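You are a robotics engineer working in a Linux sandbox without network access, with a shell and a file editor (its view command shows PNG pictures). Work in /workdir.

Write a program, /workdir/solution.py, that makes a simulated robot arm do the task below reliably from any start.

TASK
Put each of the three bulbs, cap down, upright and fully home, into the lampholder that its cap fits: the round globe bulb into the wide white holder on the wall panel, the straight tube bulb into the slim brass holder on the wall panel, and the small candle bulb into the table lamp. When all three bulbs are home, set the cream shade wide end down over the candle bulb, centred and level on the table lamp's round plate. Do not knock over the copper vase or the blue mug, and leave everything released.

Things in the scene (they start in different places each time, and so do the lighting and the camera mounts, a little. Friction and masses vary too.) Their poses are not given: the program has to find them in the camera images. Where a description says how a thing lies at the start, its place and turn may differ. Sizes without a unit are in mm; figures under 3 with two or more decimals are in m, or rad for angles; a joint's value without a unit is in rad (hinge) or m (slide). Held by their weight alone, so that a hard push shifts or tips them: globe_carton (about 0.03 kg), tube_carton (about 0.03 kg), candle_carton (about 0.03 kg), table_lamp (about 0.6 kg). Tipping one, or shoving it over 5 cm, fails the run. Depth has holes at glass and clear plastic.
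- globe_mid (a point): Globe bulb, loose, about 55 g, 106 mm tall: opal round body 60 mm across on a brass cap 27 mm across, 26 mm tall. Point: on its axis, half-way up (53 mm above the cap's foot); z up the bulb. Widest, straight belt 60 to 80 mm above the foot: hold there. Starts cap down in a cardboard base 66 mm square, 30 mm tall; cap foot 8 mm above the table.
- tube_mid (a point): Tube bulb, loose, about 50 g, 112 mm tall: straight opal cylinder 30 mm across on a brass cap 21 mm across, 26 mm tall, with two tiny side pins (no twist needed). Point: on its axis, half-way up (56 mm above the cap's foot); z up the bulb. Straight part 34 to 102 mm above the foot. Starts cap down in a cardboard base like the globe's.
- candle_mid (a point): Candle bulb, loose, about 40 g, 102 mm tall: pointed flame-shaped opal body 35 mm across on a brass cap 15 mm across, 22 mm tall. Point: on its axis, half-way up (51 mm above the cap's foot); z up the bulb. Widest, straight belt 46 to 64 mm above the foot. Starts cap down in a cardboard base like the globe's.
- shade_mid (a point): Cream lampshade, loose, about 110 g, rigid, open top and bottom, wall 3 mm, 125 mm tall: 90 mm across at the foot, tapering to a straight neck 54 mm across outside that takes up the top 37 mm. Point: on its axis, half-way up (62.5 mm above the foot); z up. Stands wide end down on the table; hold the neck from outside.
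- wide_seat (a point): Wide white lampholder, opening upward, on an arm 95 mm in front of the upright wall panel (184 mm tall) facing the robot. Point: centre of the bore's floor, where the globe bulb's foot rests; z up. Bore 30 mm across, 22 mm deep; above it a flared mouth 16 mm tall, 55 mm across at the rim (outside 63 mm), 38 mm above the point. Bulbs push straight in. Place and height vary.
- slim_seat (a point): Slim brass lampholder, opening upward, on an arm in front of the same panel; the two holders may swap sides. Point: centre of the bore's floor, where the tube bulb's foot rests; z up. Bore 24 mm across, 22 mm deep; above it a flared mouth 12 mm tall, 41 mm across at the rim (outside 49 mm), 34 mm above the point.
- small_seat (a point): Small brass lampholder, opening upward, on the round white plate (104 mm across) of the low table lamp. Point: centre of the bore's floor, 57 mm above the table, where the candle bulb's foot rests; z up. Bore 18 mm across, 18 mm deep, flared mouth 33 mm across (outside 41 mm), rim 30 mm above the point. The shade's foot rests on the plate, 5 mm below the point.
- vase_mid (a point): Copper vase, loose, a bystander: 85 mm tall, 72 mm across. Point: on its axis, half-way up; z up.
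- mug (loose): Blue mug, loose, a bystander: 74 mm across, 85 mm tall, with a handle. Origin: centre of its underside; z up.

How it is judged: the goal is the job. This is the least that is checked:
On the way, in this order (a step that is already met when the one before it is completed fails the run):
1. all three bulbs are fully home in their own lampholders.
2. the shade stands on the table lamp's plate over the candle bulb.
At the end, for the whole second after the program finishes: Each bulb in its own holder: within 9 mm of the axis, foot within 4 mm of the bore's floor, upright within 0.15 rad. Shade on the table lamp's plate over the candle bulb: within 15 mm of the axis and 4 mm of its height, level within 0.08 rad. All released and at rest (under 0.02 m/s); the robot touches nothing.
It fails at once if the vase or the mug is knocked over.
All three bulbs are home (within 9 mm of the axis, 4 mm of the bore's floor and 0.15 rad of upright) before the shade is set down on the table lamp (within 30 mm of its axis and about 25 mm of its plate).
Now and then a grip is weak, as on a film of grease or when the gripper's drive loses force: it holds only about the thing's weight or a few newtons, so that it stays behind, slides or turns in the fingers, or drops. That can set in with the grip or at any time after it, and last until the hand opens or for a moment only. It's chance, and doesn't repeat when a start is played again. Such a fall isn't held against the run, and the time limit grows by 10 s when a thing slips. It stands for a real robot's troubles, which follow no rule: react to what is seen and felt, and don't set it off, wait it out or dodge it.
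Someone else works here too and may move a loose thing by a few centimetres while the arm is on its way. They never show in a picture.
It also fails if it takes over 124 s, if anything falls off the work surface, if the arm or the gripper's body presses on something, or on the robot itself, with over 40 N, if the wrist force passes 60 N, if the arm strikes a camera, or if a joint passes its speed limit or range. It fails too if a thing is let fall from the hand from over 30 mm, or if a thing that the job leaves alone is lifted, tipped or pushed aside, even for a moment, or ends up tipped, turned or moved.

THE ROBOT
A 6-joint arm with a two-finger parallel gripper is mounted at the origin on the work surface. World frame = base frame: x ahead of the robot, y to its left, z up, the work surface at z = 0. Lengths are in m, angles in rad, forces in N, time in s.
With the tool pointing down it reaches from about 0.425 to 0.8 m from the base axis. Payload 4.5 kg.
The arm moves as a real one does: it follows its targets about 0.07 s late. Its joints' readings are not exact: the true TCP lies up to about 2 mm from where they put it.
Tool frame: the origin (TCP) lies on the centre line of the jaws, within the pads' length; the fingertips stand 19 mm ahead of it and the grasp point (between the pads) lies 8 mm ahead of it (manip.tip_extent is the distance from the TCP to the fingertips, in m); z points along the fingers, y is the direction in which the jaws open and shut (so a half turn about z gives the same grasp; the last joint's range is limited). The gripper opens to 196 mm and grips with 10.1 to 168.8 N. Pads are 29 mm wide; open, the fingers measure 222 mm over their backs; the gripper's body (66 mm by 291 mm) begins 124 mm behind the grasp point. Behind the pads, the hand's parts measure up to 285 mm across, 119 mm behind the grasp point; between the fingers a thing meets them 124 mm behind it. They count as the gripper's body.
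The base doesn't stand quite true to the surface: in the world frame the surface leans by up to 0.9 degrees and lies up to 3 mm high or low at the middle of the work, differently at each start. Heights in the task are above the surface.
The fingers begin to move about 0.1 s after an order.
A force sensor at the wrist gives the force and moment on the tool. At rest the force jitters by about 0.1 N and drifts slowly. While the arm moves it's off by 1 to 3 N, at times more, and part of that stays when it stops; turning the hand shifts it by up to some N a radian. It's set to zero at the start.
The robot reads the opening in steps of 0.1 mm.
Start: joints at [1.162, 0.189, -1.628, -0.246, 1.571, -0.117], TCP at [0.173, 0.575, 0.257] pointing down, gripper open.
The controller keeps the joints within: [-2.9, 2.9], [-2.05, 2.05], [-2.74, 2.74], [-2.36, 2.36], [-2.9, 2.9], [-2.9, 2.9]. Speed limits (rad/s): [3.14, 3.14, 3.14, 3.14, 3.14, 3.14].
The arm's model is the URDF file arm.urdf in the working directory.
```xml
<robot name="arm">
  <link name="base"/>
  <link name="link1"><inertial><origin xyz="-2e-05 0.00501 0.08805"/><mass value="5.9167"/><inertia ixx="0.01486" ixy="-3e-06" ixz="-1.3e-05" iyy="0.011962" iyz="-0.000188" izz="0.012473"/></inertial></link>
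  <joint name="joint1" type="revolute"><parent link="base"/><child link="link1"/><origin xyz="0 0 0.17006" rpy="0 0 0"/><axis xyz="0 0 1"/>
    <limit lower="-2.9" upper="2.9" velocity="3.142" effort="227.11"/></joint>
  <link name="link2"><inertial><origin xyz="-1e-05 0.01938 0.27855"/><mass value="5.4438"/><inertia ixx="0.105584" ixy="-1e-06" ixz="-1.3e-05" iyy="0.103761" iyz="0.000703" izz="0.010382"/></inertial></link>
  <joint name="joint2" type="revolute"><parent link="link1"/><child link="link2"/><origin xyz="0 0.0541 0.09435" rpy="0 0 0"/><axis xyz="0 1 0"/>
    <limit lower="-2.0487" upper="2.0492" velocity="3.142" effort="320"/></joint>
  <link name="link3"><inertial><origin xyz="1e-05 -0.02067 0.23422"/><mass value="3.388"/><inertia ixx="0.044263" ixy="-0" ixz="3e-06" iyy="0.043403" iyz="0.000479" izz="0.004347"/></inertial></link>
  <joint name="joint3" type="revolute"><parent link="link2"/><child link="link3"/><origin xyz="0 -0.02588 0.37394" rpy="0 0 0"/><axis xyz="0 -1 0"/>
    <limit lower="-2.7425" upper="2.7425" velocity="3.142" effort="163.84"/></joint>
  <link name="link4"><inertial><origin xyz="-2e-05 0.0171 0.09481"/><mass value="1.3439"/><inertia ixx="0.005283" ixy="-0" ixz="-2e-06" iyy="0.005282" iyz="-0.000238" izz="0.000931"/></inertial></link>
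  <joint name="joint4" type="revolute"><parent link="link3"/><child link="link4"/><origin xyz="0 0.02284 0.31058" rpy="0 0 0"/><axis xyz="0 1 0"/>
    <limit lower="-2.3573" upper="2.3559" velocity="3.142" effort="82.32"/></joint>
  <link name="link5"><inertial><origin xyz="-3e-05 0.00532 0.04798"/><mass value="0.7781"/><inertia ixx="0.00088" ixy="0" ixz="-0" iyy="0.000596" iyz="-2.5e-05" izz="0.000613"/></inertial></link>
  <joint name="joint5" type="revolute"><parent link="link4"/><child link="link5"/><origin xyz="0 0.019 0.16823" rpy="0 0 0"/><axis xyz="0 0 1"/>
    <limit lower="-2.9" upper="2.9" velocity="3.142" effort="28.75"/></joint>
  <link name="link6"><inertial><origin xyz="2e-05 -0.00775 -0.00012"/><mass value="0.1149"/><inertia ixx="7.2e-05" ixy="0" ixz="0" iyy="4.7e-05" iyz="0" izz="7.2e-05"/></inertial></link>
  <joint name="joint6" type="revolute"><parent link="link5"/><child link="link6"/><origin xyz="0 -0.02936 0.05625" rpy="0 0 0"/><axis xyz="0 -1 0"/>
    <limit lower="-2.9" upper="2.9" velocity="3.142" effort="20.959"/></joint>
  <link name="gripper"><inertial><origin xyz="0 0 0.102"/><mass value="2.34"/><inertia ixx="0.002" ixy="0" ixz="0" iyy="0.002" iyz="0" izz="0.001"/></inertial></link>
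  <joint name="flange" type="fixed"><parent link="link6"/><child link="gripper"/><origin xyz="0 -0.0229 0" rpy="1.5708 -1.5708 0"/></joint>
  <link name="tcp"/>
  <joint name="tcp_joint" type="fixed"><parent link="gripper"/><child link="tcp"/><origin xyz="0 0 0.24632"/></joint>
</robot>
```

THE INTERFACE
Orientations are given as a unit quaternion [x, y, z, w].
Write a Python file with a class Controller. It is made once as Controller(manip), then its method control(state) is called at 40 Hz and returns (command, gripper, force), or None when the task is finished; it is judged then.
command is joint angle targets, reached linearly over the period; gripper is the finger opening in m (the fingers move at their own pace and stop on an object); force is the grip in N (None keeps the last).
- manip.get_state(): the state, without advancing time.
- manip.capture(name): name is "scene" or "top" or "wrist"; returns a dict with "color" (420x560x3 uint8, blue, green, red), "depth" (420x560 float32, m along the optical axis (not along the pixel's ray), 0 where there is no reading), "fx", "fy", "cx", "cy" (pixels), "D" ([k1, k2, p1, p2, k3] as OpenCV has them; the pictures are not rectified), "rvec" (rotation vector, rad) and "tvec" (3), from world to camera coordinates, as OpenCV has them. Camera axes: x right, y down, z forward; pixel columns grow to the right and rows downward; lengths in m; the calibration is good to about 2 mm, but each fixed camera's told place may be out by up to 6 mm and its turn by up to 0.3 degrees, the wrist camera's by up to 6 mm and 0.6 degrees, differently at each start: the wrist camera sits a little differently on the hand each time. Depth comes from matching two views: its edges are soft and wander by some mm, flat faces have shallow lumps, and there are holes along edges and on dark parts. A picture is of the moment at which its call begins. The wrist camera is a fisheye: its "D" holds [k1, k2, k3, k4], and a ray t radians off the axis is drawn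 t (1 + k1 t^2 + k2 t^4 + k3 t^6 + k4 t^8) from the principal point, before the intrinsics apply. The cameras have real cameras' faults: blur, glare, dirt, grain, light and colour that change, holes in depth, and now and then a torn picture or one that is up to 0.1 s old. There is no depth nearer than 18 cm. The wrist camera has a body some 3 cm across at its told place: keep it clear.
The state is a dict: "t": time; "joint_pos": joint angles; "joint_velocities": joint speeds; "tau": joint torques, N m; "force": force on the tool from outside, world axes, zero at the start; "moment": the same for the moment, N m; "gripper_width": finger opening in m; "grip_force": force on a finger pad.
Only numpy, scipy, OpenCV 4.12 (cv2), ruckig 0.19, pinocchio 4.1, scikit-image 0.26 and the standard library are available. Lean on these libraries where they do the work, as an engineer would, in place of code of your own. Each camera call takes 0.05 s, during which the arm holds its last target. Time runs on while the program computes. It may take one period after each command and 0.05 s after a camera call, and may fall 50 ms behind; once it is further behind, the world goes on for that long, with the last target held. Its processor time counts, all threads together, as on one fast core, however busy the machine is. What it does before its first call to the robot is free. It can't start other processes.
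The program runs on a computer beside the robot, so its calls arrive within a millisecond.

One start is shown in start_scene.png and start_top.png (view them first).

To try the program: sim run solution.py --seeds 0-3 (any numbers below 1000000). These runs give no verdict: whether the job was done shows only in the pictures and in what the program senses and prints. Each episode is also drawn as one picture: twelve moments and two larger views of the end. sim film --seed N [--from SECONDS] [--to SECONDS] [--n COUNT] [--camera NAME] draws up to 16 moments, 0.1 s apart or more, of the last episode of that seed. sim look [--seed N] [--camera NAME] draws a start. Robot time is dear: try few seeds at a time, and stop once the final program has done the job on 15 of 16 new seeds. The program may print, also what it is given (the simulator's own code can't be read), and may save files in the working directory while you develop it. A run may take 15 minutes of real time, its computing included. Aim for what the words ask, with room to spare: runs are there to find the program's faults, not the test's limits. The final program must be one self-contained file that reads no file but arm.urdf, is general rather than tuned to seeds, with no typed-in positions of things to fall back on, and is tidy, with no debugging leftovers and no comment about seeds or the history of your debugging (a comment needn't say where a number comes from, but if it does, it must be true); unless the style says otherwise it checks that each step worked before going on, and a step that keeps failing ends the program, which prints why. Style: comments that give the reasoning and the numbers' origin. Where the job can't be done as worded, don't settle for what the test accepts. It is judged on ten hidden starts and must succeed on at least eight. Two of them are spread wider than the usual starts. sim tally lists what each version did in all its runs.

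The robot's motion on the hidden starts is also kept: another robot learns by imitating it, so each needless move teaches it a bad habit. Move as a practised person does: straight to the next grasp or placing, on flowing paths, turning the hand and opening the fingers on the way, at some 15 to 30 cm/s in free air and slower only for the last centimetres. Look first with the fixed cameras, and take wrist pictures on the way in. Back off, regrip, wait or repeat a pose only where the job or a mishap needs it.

View /workdir/start_scene.png

View /workdir/start_top.png

```bash
cd /workdir; ls -la; cat arm.urdf; sim --help; sim run --help; sim film --help; sim look --help; nproc; python3 --version
```

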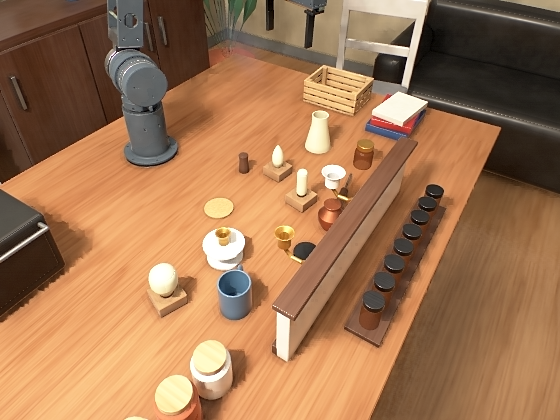

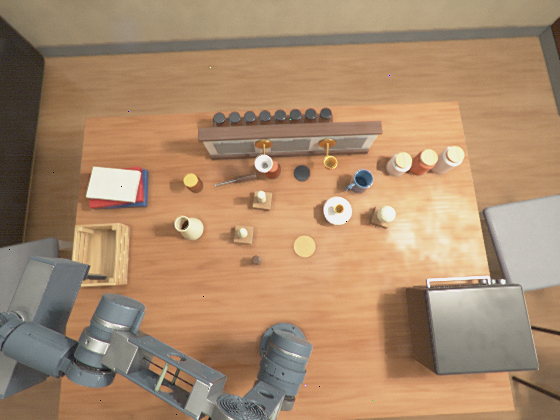

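```text
total 720
drwxr-xr-x  3 agent agent   4096 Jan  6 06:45 .
drwxr-xr-x 23 root  root    4096 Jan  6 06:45 ..
-rw-r--r--  1 agent agent   3059 Jan  1  1970 arm.urdf
drwxr-xr-x  2 agent agent   4096 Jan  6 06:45 pics
-rw-r--r--  1 agent agent 339058 Jan  1  1970 start_scene.png
-rw-r--r--  1 agent agent 378027 Jan  1  1970 start_top.png
<robot name="arm">
  <link name="base"/>
  <link name="link1"><inertial><origin xyz="-2e-05 0.00501 0.08805"/><mass value="5.9167"/><inertia ixx="0.01486" ixy="-3e-06" ixz="-1.3e-05" iyy="0.011962" iyz="-0.000188" izz="0.012473"/></inertial></link>
  <joint name="joint1" type="revolute"><parent link="base"/><child link="link1"/><origin xyz="0 0 0.17006" rpy="0 0 0"/><axis xyz="0 0 1"/>
    <limit lower="-2.9" upper="2.9" velocity="3.142" effort="227.11"/></joint>
  <link name="link2"><inertial><origin xyz="-1e-05 0.01938 0.27855"/><mass value="5.4438"/><inertia ixx="0.105584" ixy="-1e-06" ixz="-1.3e-05" iyy="0.103761" iyz="0.000703" izz="0.010382"/></inertial></link>
  <joint name="joint2" type="revolute"><parent link="link1"/><child link="link2"/><origin xyz="0 0.0541 0.09435" rpy="0 0 0"/><axis xyz="0 1 0"/>
    <limit lower="-2.0487" upper="2.0492" velocity="3.142" effort="320"/></joint>
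  <link name="link3"><inertial><origin xyz="1e-05 -0.02067 0.23422"/><mass value="3.388"/><inertia ixx="0.044263" ixy="-0" ixz="3e-06" iyy="0.043403" iyz="0.000479" izz="0.004347"/></inertial></link>
  <joint name="joint3" type="revolute"><parent link="link2"/><child link="link3"/><origin xyz="0 -0.02588 0.37394" rpy="0 0 0"/><axis xyz="0 -1 0"/>
    <limit lower="-2.7425" upper="2.7425" velocity="3.142" effort="163.84"/></joint>
  <link name="link4"><inertial><origin xyz="-2e-05 0.0171 0.09481"/><mass value="1.3439"/><inertia ixx="0.005283" ixy="-0" ixz="-2e-06" iyy="0.005282" iyz="-0.000238" izz="0.000931"/></inertial></link>
  <joint name="joint4" type="revolute"><parent link="link3"/><child link="link4"/><origin xyz="0 0.02284 0.31058" rpy="0 0 0"/><axis xyz="0 1 0"/>
    <limit lower="-2.3573" upper="2.3559" velocity="3.142" effort="82.32"/></joint>
  <link name="link5"><inertial><origin xyz="-3e-05 0.00532 0.04798"/><mass value="0.7781"/><inertia ixx="0.00088" ixy="0" ixz="-0" iyy="0.000596" iyz="-2.5e-05" izz="0.000613"/></inertial></link>
  <joint name="joint5" type="revolute"><parent link="link4"/><child link="link5"/><origin xyz="0 0.019 0.16823" rpy="0 0 0"/><axis xyz="0 0 1"/>
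    <limit lower="-2.9" upper="2.9" velocity="3.142" effort="28.75"/></joint>
  <link name="link6"><inertial><origin xyz="2e-05 -0.00775 -0.00012"/><mass value="0.1149"/><inertia ixx="7.2e-05" ixy="0" ixz="0" iyy="4.7e-05" iyz="0" izz="7.2e-05"/></inertial></link>
  <joint name="joint6" type="revolute"><parent link="link5"/><child link="link6"/><origin xyz="0 -0.02936 0.05625" rpy="0 0 0"/><axis xyz="0 -1 0"/>
    <limit lower="-2.9" upper="2.9" velocity="3.142" effort="20.959"/></joint>
  <link name="gripper"><inertial><origin xyz="0 0 0.102"/><mass value="2.34"/><inertia ixx="0.002" ixy="0" ixz="0" iyy="0.002" iyz="0" izz="0.001"/></inertial></link>
  <joint name="flange" type="fixed"><parent link="link6"/><child link="gripper"/><origin xyz="0 -0.0229 0" rpy="1.5708 -1.5708 0"/></joint>
  <link name="tcp"/>
  <joint name="tcp_joint" type="fixed"><parent link="gripper"/><child link="tcp"/><origin xyz="0 0 0.24632"/></joint>
</robot>usage: sim [-h] {run,look,film,tally} ...

positional arguments:
  {run,look,film,tally}

options:
  -h, --help            show this help message and exit
usage: sim run [-h] [--seeds SEEDS] [--film] program

positional arguments:
  program

options:
  -h, --help     show this help message and exit
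  --seeds SEEDS
  --film
usage: sim film [-h] [--seed SEED] [--from START] [--to STOP] [--n N]
                [--camera CAMERA]

options:
  -h, --help       show this help message and exit
  --seed SEED
  --from START
  --to STOP
  --n N
  --camera CAMERA
usage: sim look [-h] [--seed SEED] [--camera CAMERA]

options:
  -h, --help       show this help message and exit
  --seed SEED
  --camera CAMERA
4
Python 3.13.15
```

```bash
cd /workdir; ls pics; for s in 1 2 3; do sim look --seed $s; done; sim look --seed 1 --camera wrist; sim look --seed 1 --camera top; sim tally; ls -la pics
```

```text
picture: /workdir/pics/look_1.png
picture: /workdir/pics/look_2.png
picture: /workdir/pics/look_3.png
picture: /workdir/pics/look_4.png
picture: /workdir/pics/look_5.png
no runs yet
total 1388
drwxr-xr-x 2 agent agent   4096 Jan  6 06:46 .
drwxr-xr-x 3 agent agent   4096 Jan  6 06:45 ..
-rw-r--r-- 1 agent agent 353741 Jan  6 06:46 look_1.png
-rw-r--r-- 1 agent agent 340710 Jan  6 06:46 look_2.png
-rw-r--r-- 1 agent agent 345876 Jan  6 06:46 look_3.png
-rw-r--r-- 1 agent agent  19178 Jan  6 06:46 look_4.png
-rw-r--r-- 1 agent agent 340169 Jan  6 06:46 look_5.png
```

View /workdir/pics/look_1.png

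View /workdir/pics/look_2.png

View /workdir/pics/look_3.png

View /workdir/pics/look_4.png

View /workdir/pics/look_5.png

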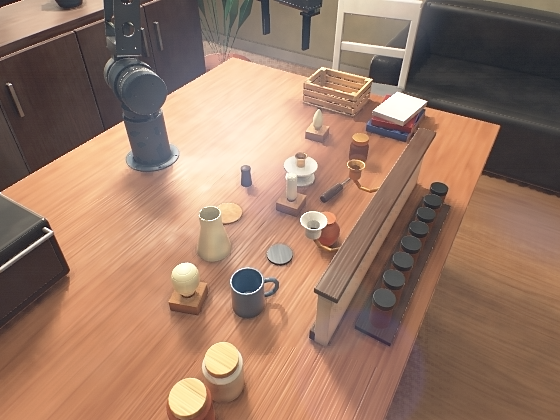

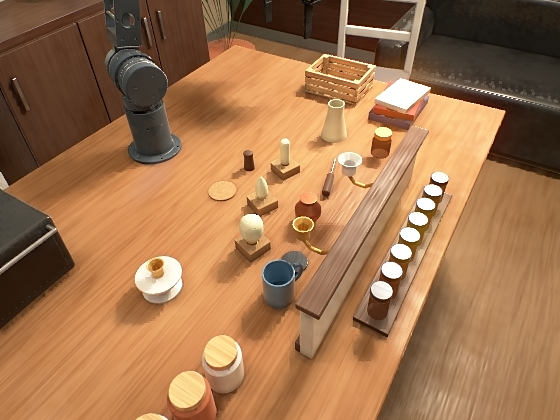

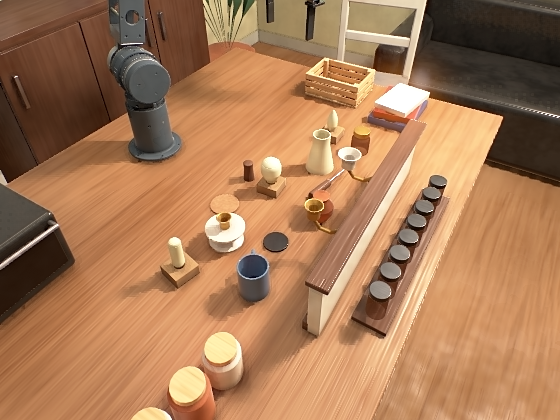

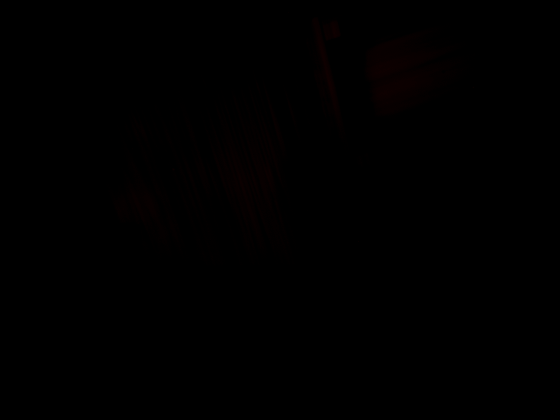

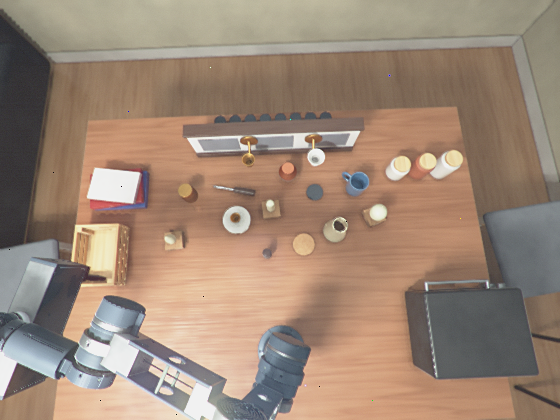

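```bash
cd /workdir; mkdir -p dev data; cat > dev/probe0.py <<'E'
import pickle, numpy as np, os, time
class Controller:
    def __init__(s, m):
        s.m=m
        print([a for a in dir(m) if not a.startswith('_')], m.tip_extent)
    def control(s, st):
        d={'st':st,'caps':[]}
        for k in range(3):
            for n in ('top','scene','wrist'):
                d['caps'].append((n,s.m.capture(n)))
        n=len([f for f in os.listdir('/workdir/data') if f.startswith('s0_')])
        pickle.dump(d,open(f'/workdir/data/s0_{time.time():.3f}_{os.getpid()}.pkl','wb'))
        print(st)
        for n,c in d['caps'][:3]:
            print(n,{k:v for k,v in c.items() if k not in('color','depth')})
        return None
E
time sim run dev/probe0.py --seeds 0-1; ls -la data
```

```text
seed 0: ran (1.75 s)
  peaks (forces smoothed over 0.04 s; joint_speed as a share of its limit): {'wrist_N': 0.09, 'joint_speed': 0.0}
  printed:
    ['PlanningError', 'capture', 'get_state', 'tip_extent'] 0.019
    {'t': 0.0, 'joint_pos': array([ 1.16199923,  0.18887817, -1.62799973, -0.24561805,  1.57080487,
           -0.11700465]), 'joint_velocities': array([ 0.0003191 , -0.00089155, -0.00011813, -0.00060981, -0.00093756,
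           -0.00016985]), 'tau': array([-8.08587659e-02, -4.31316965e+01,  3.12826514e+01, -8.18914790e+00,
           -3.60163560e-02,  2.95871954e-03]), 'force': array([0., 0., 0.]), 'moment': array([-4.26964389e-05, -6.00752536e-04,  3.63401457e-04]), 'grip_force': 0.0, 'gripper_width': 0.19653099999999998}
    top {'fx': 320.4075, 'fy': 320.45125, 'cx': 281.24125000000004, 'cy': 205.66750000000002, 'D': array([-0.03299,  0.0374 ,  0.00034, -0.00014, -0.01302]), 'rvec': array([ 2.06948161, -2.12207257,  0.23423956]), 'tvec': array([-0.01464172,  0.51826688,  1.12948258])}
    scene {'fx': 430.5, 'fy': 430.5, 'cx': 279.58750000000003, 'cy': 182.8125, 'D': array([ 0.16, -0.22,  0.  ,  0.  ,  0.  ]), 'rvec': array([ 2.21006682,  0.62358402, -0.28015145]), 'tvec': array([-0.41646204, -0.10002455,  1.46061793])}
    wrist {'fx': 370.475, 'fy': 371.40833333333336, 'cx': 279.5, 'cy': 209.5, 'D': array([ 0.36997,  1.08953, -2.08584,  0.91086]), 'rvec': array([-2.92824946,  0.43048939,  0.04062139]), 'tvec': array([0.00928321, 0.56594187, 0.59766037])}
seed 1: ran (1.75 s)
  peaks (forces smoothed over 0.04 s; joint_speed as a share of its limit): {'wrist_N': 0.06, 'joint_speed': 0.0}
  printed:
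    ['PlanningError', 'capture', 'get_state', 'tip_extent'] 0.019
    {'t': 0.0, 'joint_pos': array([ 1.16200576,  0.1888849 , -1.62801095, -0.24561831,  1.57080879,
           -0.11699889]), 'joint_velocities': array([-1.10951177e-05, -6.08636017e-04,  1.85798034e-04, -3.86973475e-04,
            1.20289243e-03,  9.25276350e-04]), 'tau': array([-4.67095633e-01, -4.26705473e+01,  3.13948593e+01, -8.23137149e+00,
           -5.31449503e-02,  6.86483586e-03]), 'force': array([0., 0., 0.]), 'moment': array([0.00696306, 0.00464177, 0.00262376]), 'grip_force': 0.0, 'gripper_width': 0.19653099999999998}
    top {'fx': 320.4075, 'fy': 320.45125, 'cx': 281.24125000000004, 'cy': 205.66750000000002, 'D': array([-0.03299,  0.0374 ,  0.00034, -0.00014, -0.01302]), 'rvec': array([ 2.05827142, -2.14085013,  0.23363874]), 'tvec': array([0.00841322, 0.51514988, 1.15322306])}
    scene {'fx': 430.5, 'fy': 430.5, 'cx': 279.58750000000003, 'cy': 182.8125, 'D': array([ 0.16, -0.22,  0.  ,  0.  ,  0.  ]), 'rvec': array([ 2.18142551,  0.60050347, -0.29366257]), 'tvec': array([-0.42366106, -0.08689178,  1.45183578])}
    wrist {'fx': 370.475, 'fy': 371.40833333333336, 'cx': 279.5, 'cy': 209.5, 'D': array([ 0.36997,  1.08953, -2.08584,  0.91086]), 'rvec': array([-2.92825307,  0.43048274,  0.040625  ]), 'tvec': array([0.00928146, 0.56594361, 0.59765933])}
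2 run
total 28960
drwxr-xr-x 2 agent agent     4096 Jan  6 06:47 .
drwxr-xr-x 5 agent agent     4096 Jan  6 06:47 ..
-rw-r--r-- 1 agent agent 14821302 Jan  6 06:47 s0_1799218044.545_1249.pkl
-rw-r--r-- 1 agent agent 14821302 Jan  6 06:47 s0_1799218046.303_1247.pkl

real	0m13.500s
user	0m0.040s
sys	0m0.044s
```

```bash
cd /workdir; cat > dev/common.py <<'E'
import pickle, numpy as np, cv2, glob
def rays(c, fish):
    u,v=np.meshgrid(np.arange(560.),np.arange(420.))
    K=np.array([[c['fx'],0,c['cx']],[0,c['fy'],c['cy']],[0,0,1]])
    p=np.stack([u,v],-1).reshape(-1,1,2)
    if fish: r=cv2.fisheye.undistortPoints(p,K,np.array(c['D']))
    else: r=cv2.undistortPoints(p,K,np.array(c['D']))
    return np.concatenate([r.reshape(420,560,2),np.ones((420,560,1))],-1)
def cloud(c,fish):
    R=cv2.Rodrigues(np.array(c['rvec']))[0]
    P=rays(c,fish)*c['depth'][...,None]
    return (P-c['tvec'])@R
def campos(c):
    R=cv2.Rodrigues(np.array(c['rvec']))[0]
    return -R.T@c['tvec'],R
def cmap(z,lo,hi,valid):
    im=cv2.applyColorMap(np.uint8(np.clip((z-lo)/(hi-lo),0,1)*255),cv2.COLORMAP_TURBO); im[~valid]=0; return im
E
cat > dev/v0.py <<'E'
from common import *
import pinocchio as pin
fs=sorted(glob.glob('../data/s0_*'))
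m=pin.buildModelFromUrdf('../arm.urdf');dd=m.createData()
for i,f in enumerate(fs):
    d=pickle.load(open(f,'rb'))
    rows=[]
    pin.framesForwardKinematics(m,dd,d['st']['joint_pos']);T=dd.oMf[m.getFrameId('tcp')];print(T)
    for n,c in d['caps'][:3]:
        P=cloud(c,n=='wrist');p,R=campos(c);print(n,p,R)
        if n=='wrist': print(T.rotation.T@(p-T.translation), T.rotation.T@R.T)
        rows.append(np.hstack([c['color'],cmap(P[...,2],-.02,.2,c['depth']>0), cmap(P[...,2],-.02,.02,c['depth']>0)]))
    cv2.imwrite(f'../pics/v{i}.png',np.vstack(rows))
E
cd dev; python3 v0.py
```

View /workdir/pics/v0.png

```text
  R =
    0.287672     0.957729 -0.000206231
    0.957729    -0.287672 -0.000435552
-0.000476468 -7.22175e-05           -1
  p = 0.172527 0.574531 0.257347

top [ 0.2436551  -0.01169965  1.23930178] [[-3.83308301e-02 -9.99227354e-01 -8.68580173e-03]
 [-9.73832097e-01  3.93024286e-02 -2.23844513e-01]
 [ 2.24012934e-01 -1.21633507e-04 -9.74586164e-01]]
scene [ 0.97605573 -0.79999423  0.83796806] [[ 0.85815596  0.51337443 -0.0038789 ]
 [ 0.31827999 -0.53793428 -0.78059245]
 [-0.4028228   0.66863548 -0.62502831]]
wrist [0.18301075 0.63997461 0.48426703] [[ 9.57672550e-01 -2.87859063e-01 -6.67680024e-04]
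 [-2.82901972e-01 -9.41604469e-01  1.82612973e-01]
 [-5.31954899e-02 -1.74694544e-01 -9.83184650e-01]]
[ 0.06558461 -0.00880235 -0.22695086] [[-1.94931676e-04 -9.83271772e-01 -1.82144405e-01]
 [ 9.99999804e-01 -8.31936710e-05 -6.21098678e-04]
 [ 5.95555536e-04 -1.82144491e-01  9.83271595e-01]]
  R =
    0.287673     0.957729  -0.00019561
    0.957729    -0.287673 -0.000420884
-0.000459364 -6.62639e-05           -1
  p = 0.172534 0.574534 0.257357

top [ 0.24609689 -0.03345692  1.21772853] [[-0.02386084 -0.99965888 -0.01061953]
 [-0.97327567  0.02565533 -0.22820226]
 [ 0.22839687  0.00489063 -0.97355583]]
scene [ 0.96306107 -0.78662616  0.87782854] [[ 0.85362581  0.52086584  0.00466486]
 [ 0.34243111 -0.55440295 -0.75853695]
 [-0.39250977  0.64910411 -0.65161333]]
wrist [0.18301035 0.63997433 0.48426682] [[ 9.57671257e-01 -2.87863374e-01 -6.64489094e-04]
 [-2.82906647e-01 -9.41602630e-01  1.82615212e-01]
 [-5.31939159e-02 -1.74697351e-01 -9.83184236e-01]]
[ 0.0655841  -0.00880692 -0.22693974] [[-1.98669165e-04 -9.83268241e-01 -1.82163460e-01]
 [ 9.99999801e-01 -8.63536397e-05 -6.24495900e-04]
 [ 5.98316508e-04 -1.82163548e-01  9.83268063e-01]]
```

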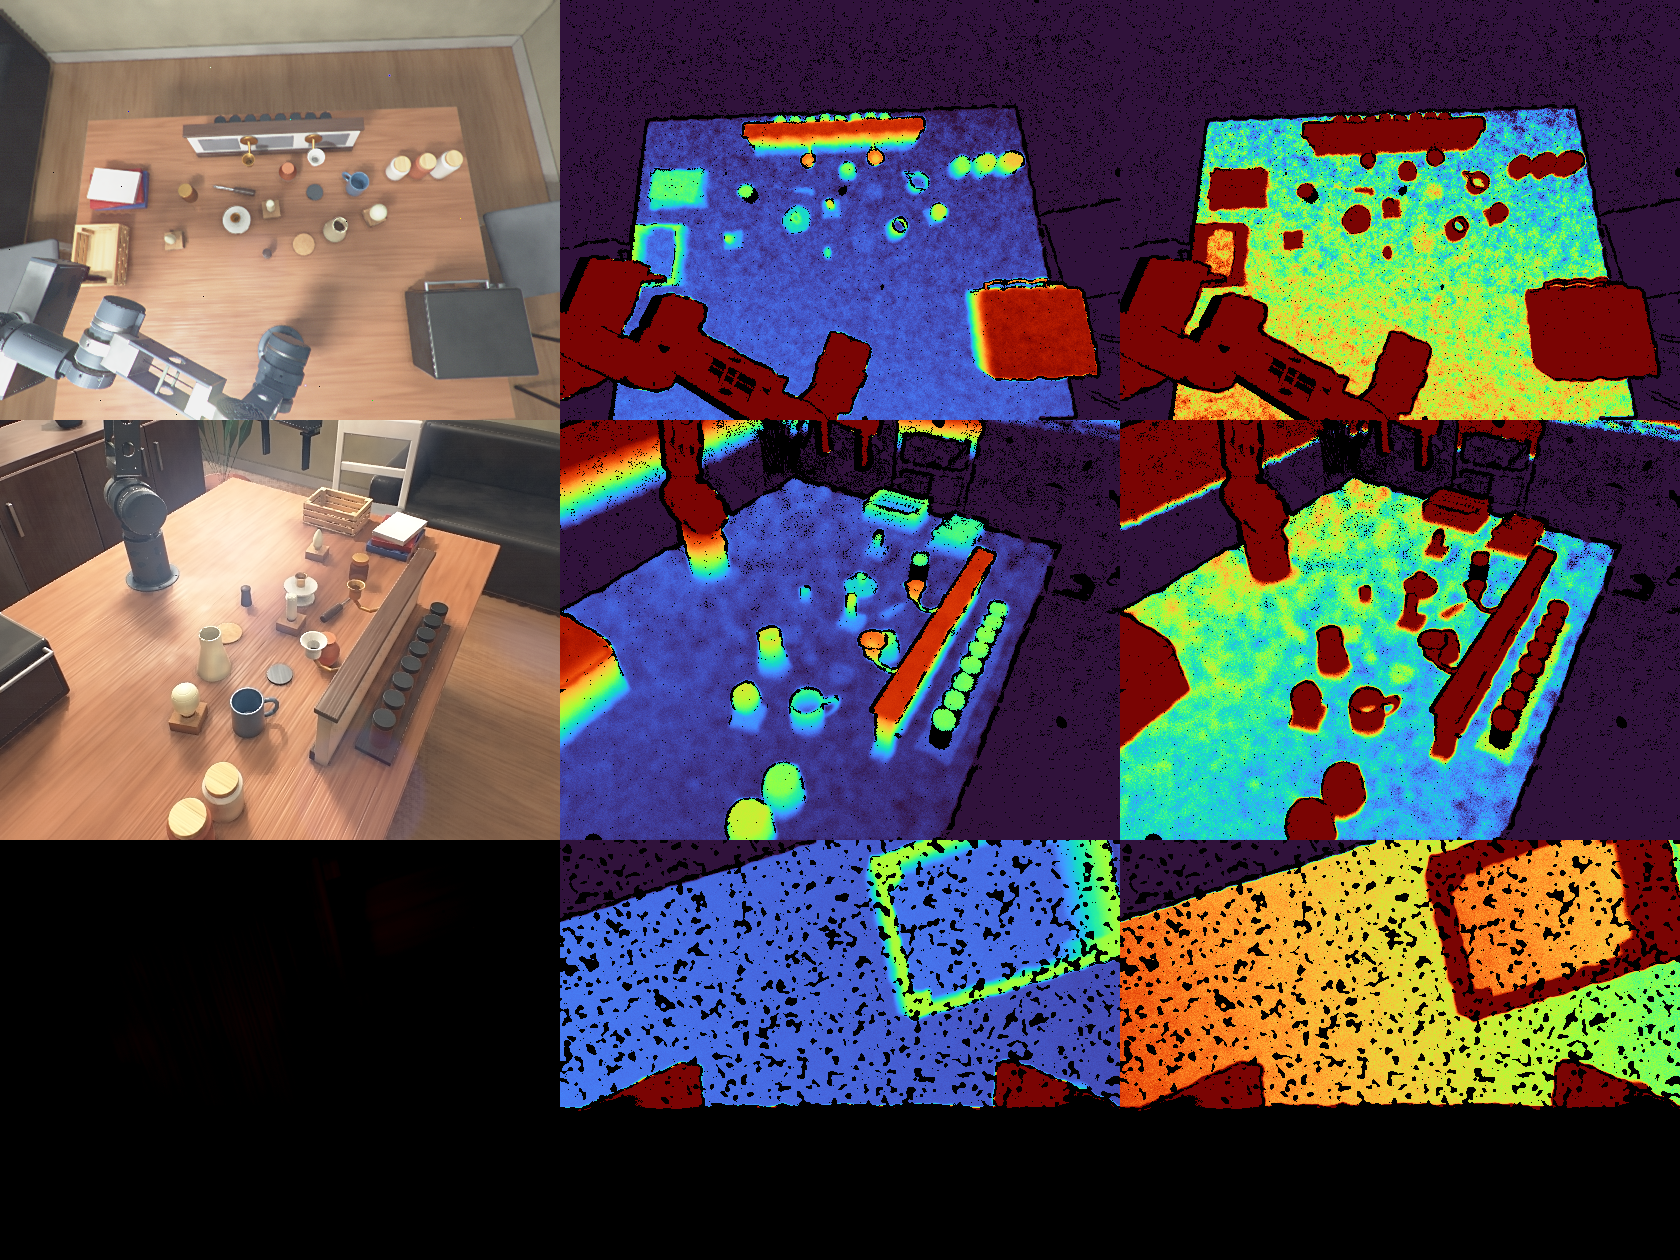

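View /workdir/pics/v1.png

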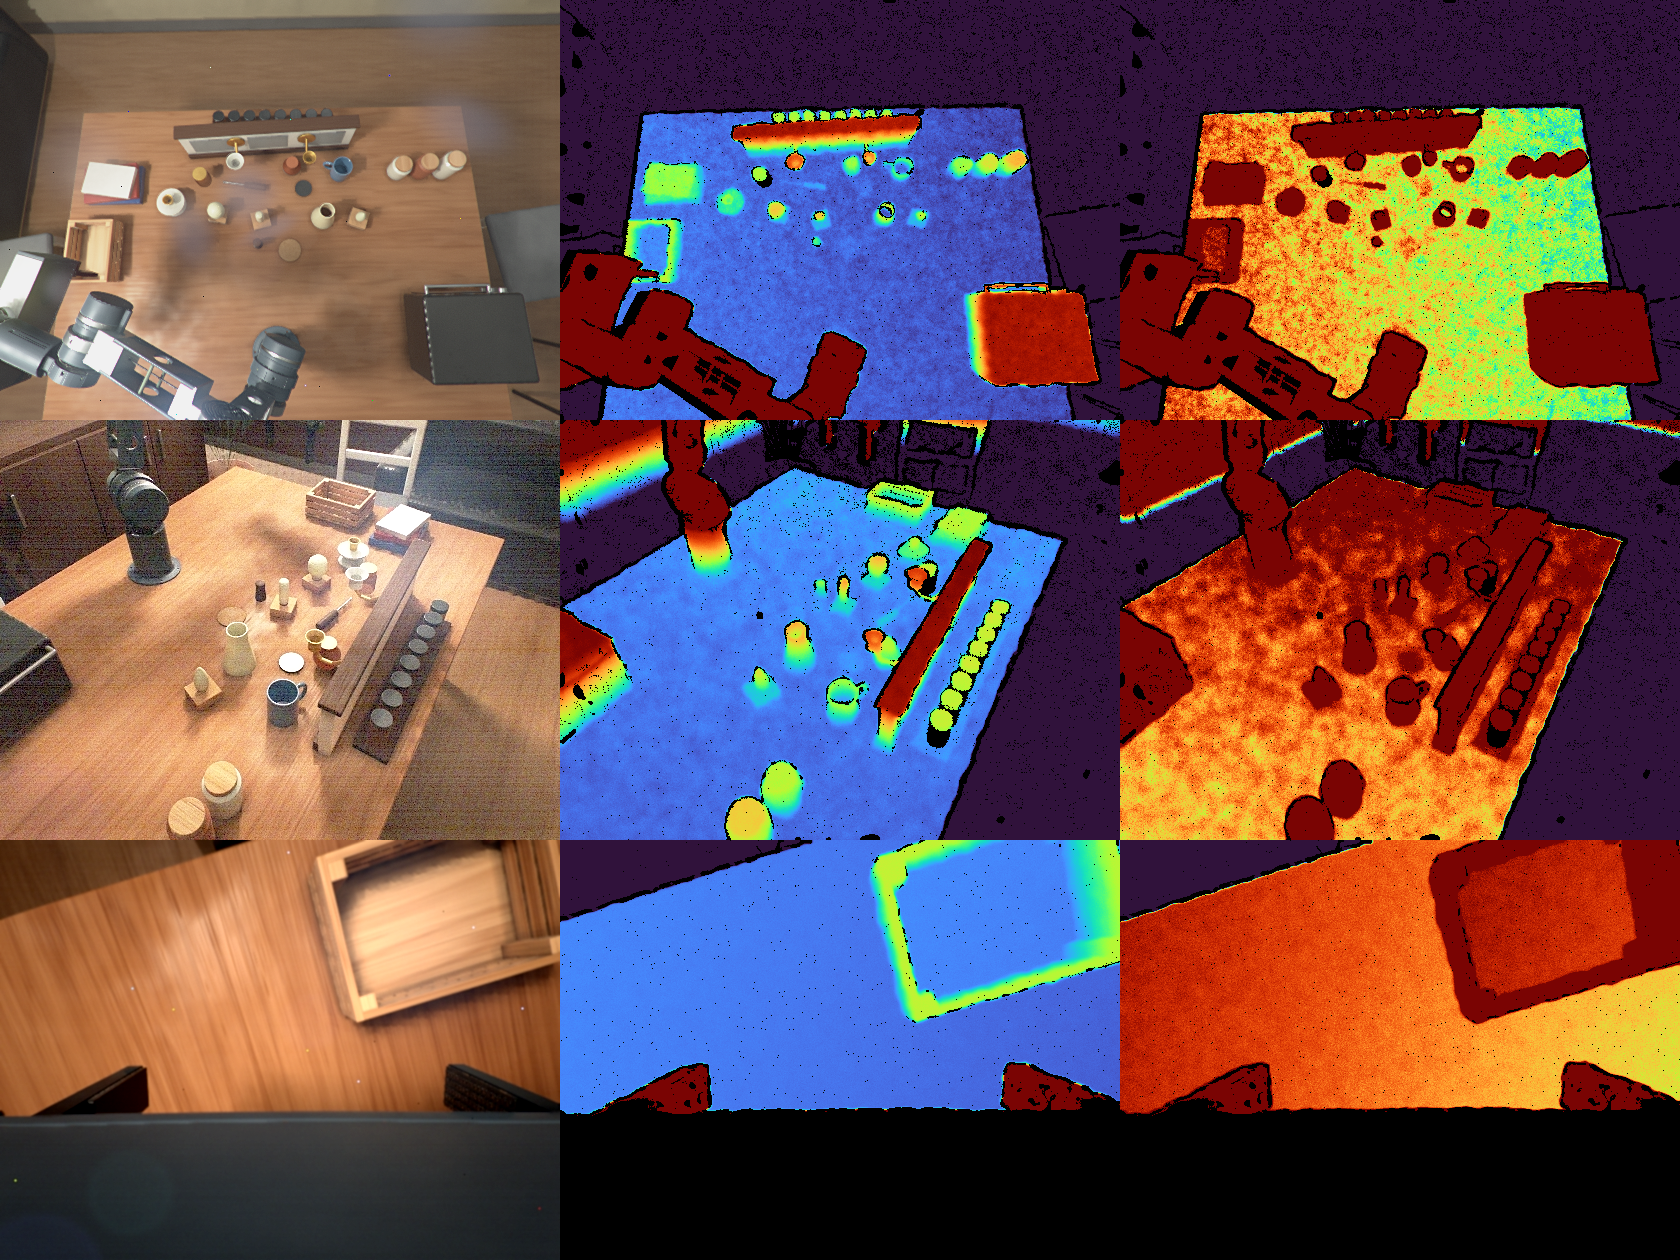

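```bash
cd /workdir; mkdir -p data/old; mv data/s0_* data/old/; cat > dev/probe1.py <<'E'
import pickle, numpy as np, os, time, pinocchio as pin
M=pin.buildModelFromUrdf('arm.urdf');D=M.createData();F=M.getFrameId('tcp')
def fk(q):
    pin.framesForwardKinematics(M,D,q);return D.oMf[F].copy()
def ik(T,q):
    q=q.copy()
    for _ in range(10):
        e=pin.log6(fk(q).actInv(T)).vector
        if np.abs(e).max()<1e-6:break
        q+=np.linalg.solve(pin.computeFrameJacobian(M,D,q,F),e)
    return q
def pose(p,yaw):
    c,s=np.cos(yaw),np.sin(yaw)
    return pin.SE3(np.array([[c,s,0],[s,-c,0],[0,0,-1.]]),np.array(p))
class Controller:
    def __init__(s, m):
        s.m=m; s.g=s.run(); s.caps=[]; s.log=[]
    def cap(s,n,tag=''):
        st=s.m.get_state(); c=s.m.capture(n); s.caps.append((n,c,st,tag))
    def move(s,b,T,w,every=0):
        a=s.x; b=np.array(b); n=int(T*40)
        for i in range(1,n+1):
            u=i/n; u=u**3*(10-15*u+6*u*u); s.x=a+(b-a)*u
            s.q=ik(pose(s.x[:3],s.x[3]),s.q)
            yield s.q,w,20
            if every and i%every==0: s.cap('wrist','move')
    def run(s):
        for n in ('top','scene','wrist','top','scene','wrist'): s.cap(n,'start')
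        s.q=s.st['joint_pos'].copy(); T=fk(s.q)
        s.x=np.r_[T.translation,np.arctan2(T.rotation[1,0],T.rotation[0,0])]
        for b,T,w,e in (([.50,.25,.27,.3],2.2,.196,12),([.60,.1,.30,0],1.,.11,0),([.60,-.1,.30,0],1.2,.07,10),([.5,-.25,.25,-.4],1.,.03,0)):
            yield from s.move(b,T,w,e)
            for _ in range(8): yield s.q,w,20
            s.cap('wrist','still')
    def control(s, st):
        s.st=st
        r=next(s.g,None)
        s.log.append((st,r))
        if r is None:
            pickle.dump(dict(caps=s.caps,log=s.log),open(f'/workdir/data/p1_{time.time():.3f}_{os.getpid()}.pkl','wb'));print(os.getpid())
        return r
E
time sim run dev/probe1.py --seeds 2-5; ls -la data
```

```text
seed 2: ran (8.55 s)
  peaks (forces smoothed over 0.04 s; joint_speed as a share of its limit): {'wrist_N': 8.4, 'joint_speed': 0.24}
  printed:
    2215
seed 3: ran (8.55 s)
  peaks (forces smoothed over 0.04 s; joint_speed as a share of its limit): {'wrist_N': 8.38, 'joint_speed': 0.24}; upsets: ['table_lamp was moved 25 mm at 6.5 s']
  printed:
    2216
seed 4: ran (8.55 s)
  peaks (forces smoothed over 0.04 s; joint_speed as a share of its limit): {'wrist_N': 8.42, 'joint_speed': 0.24}
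  printed:
    2217
seed 5: ran (8.55 s)
  peaks (forces smoothed over 0.04 s; joint_speed as a share of its limit): {'wrist_N': 8.39, 'joint_speed': 0.24}
  printed:
    2223
seed 2 drawn, picture: /workdir/pics/film_6_2.png
seed 3 drawn, picture: /workdir/pics/film_6_3.png
seed 4 drawn, picture: /workdir/pics/film_6_4.png
seed 5 drawn, picture: /workdir/pics/film_6_5.png
4 run
total 135596
drwxr-xr-x 3 agent agent     4096 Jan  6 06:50 .
drwxr-xr-x 5 agent agent     4096 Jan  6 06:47 ..
drwxr-xr-x 2 agent agent     4096 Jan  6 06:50 old
-rw-r--r-- 1 agent agent 34707503 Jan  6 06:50 p1_1799218257.180_2216.pkl
-rw-r--r-- 1 agent agent 34707503 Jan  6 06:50 p1_1799218257.763_2223.pkl
-rw-r--r-- 1 agent agent 34707503 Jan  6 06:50 p1_1799218257.945_2217.pkl
-rw-r--r-- 1 agent agent 34707503 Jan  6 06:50 p1_1799218258.235_2215.pkl

real	0m49.554s
user	0m0.049s
sys	0m0.018s
```

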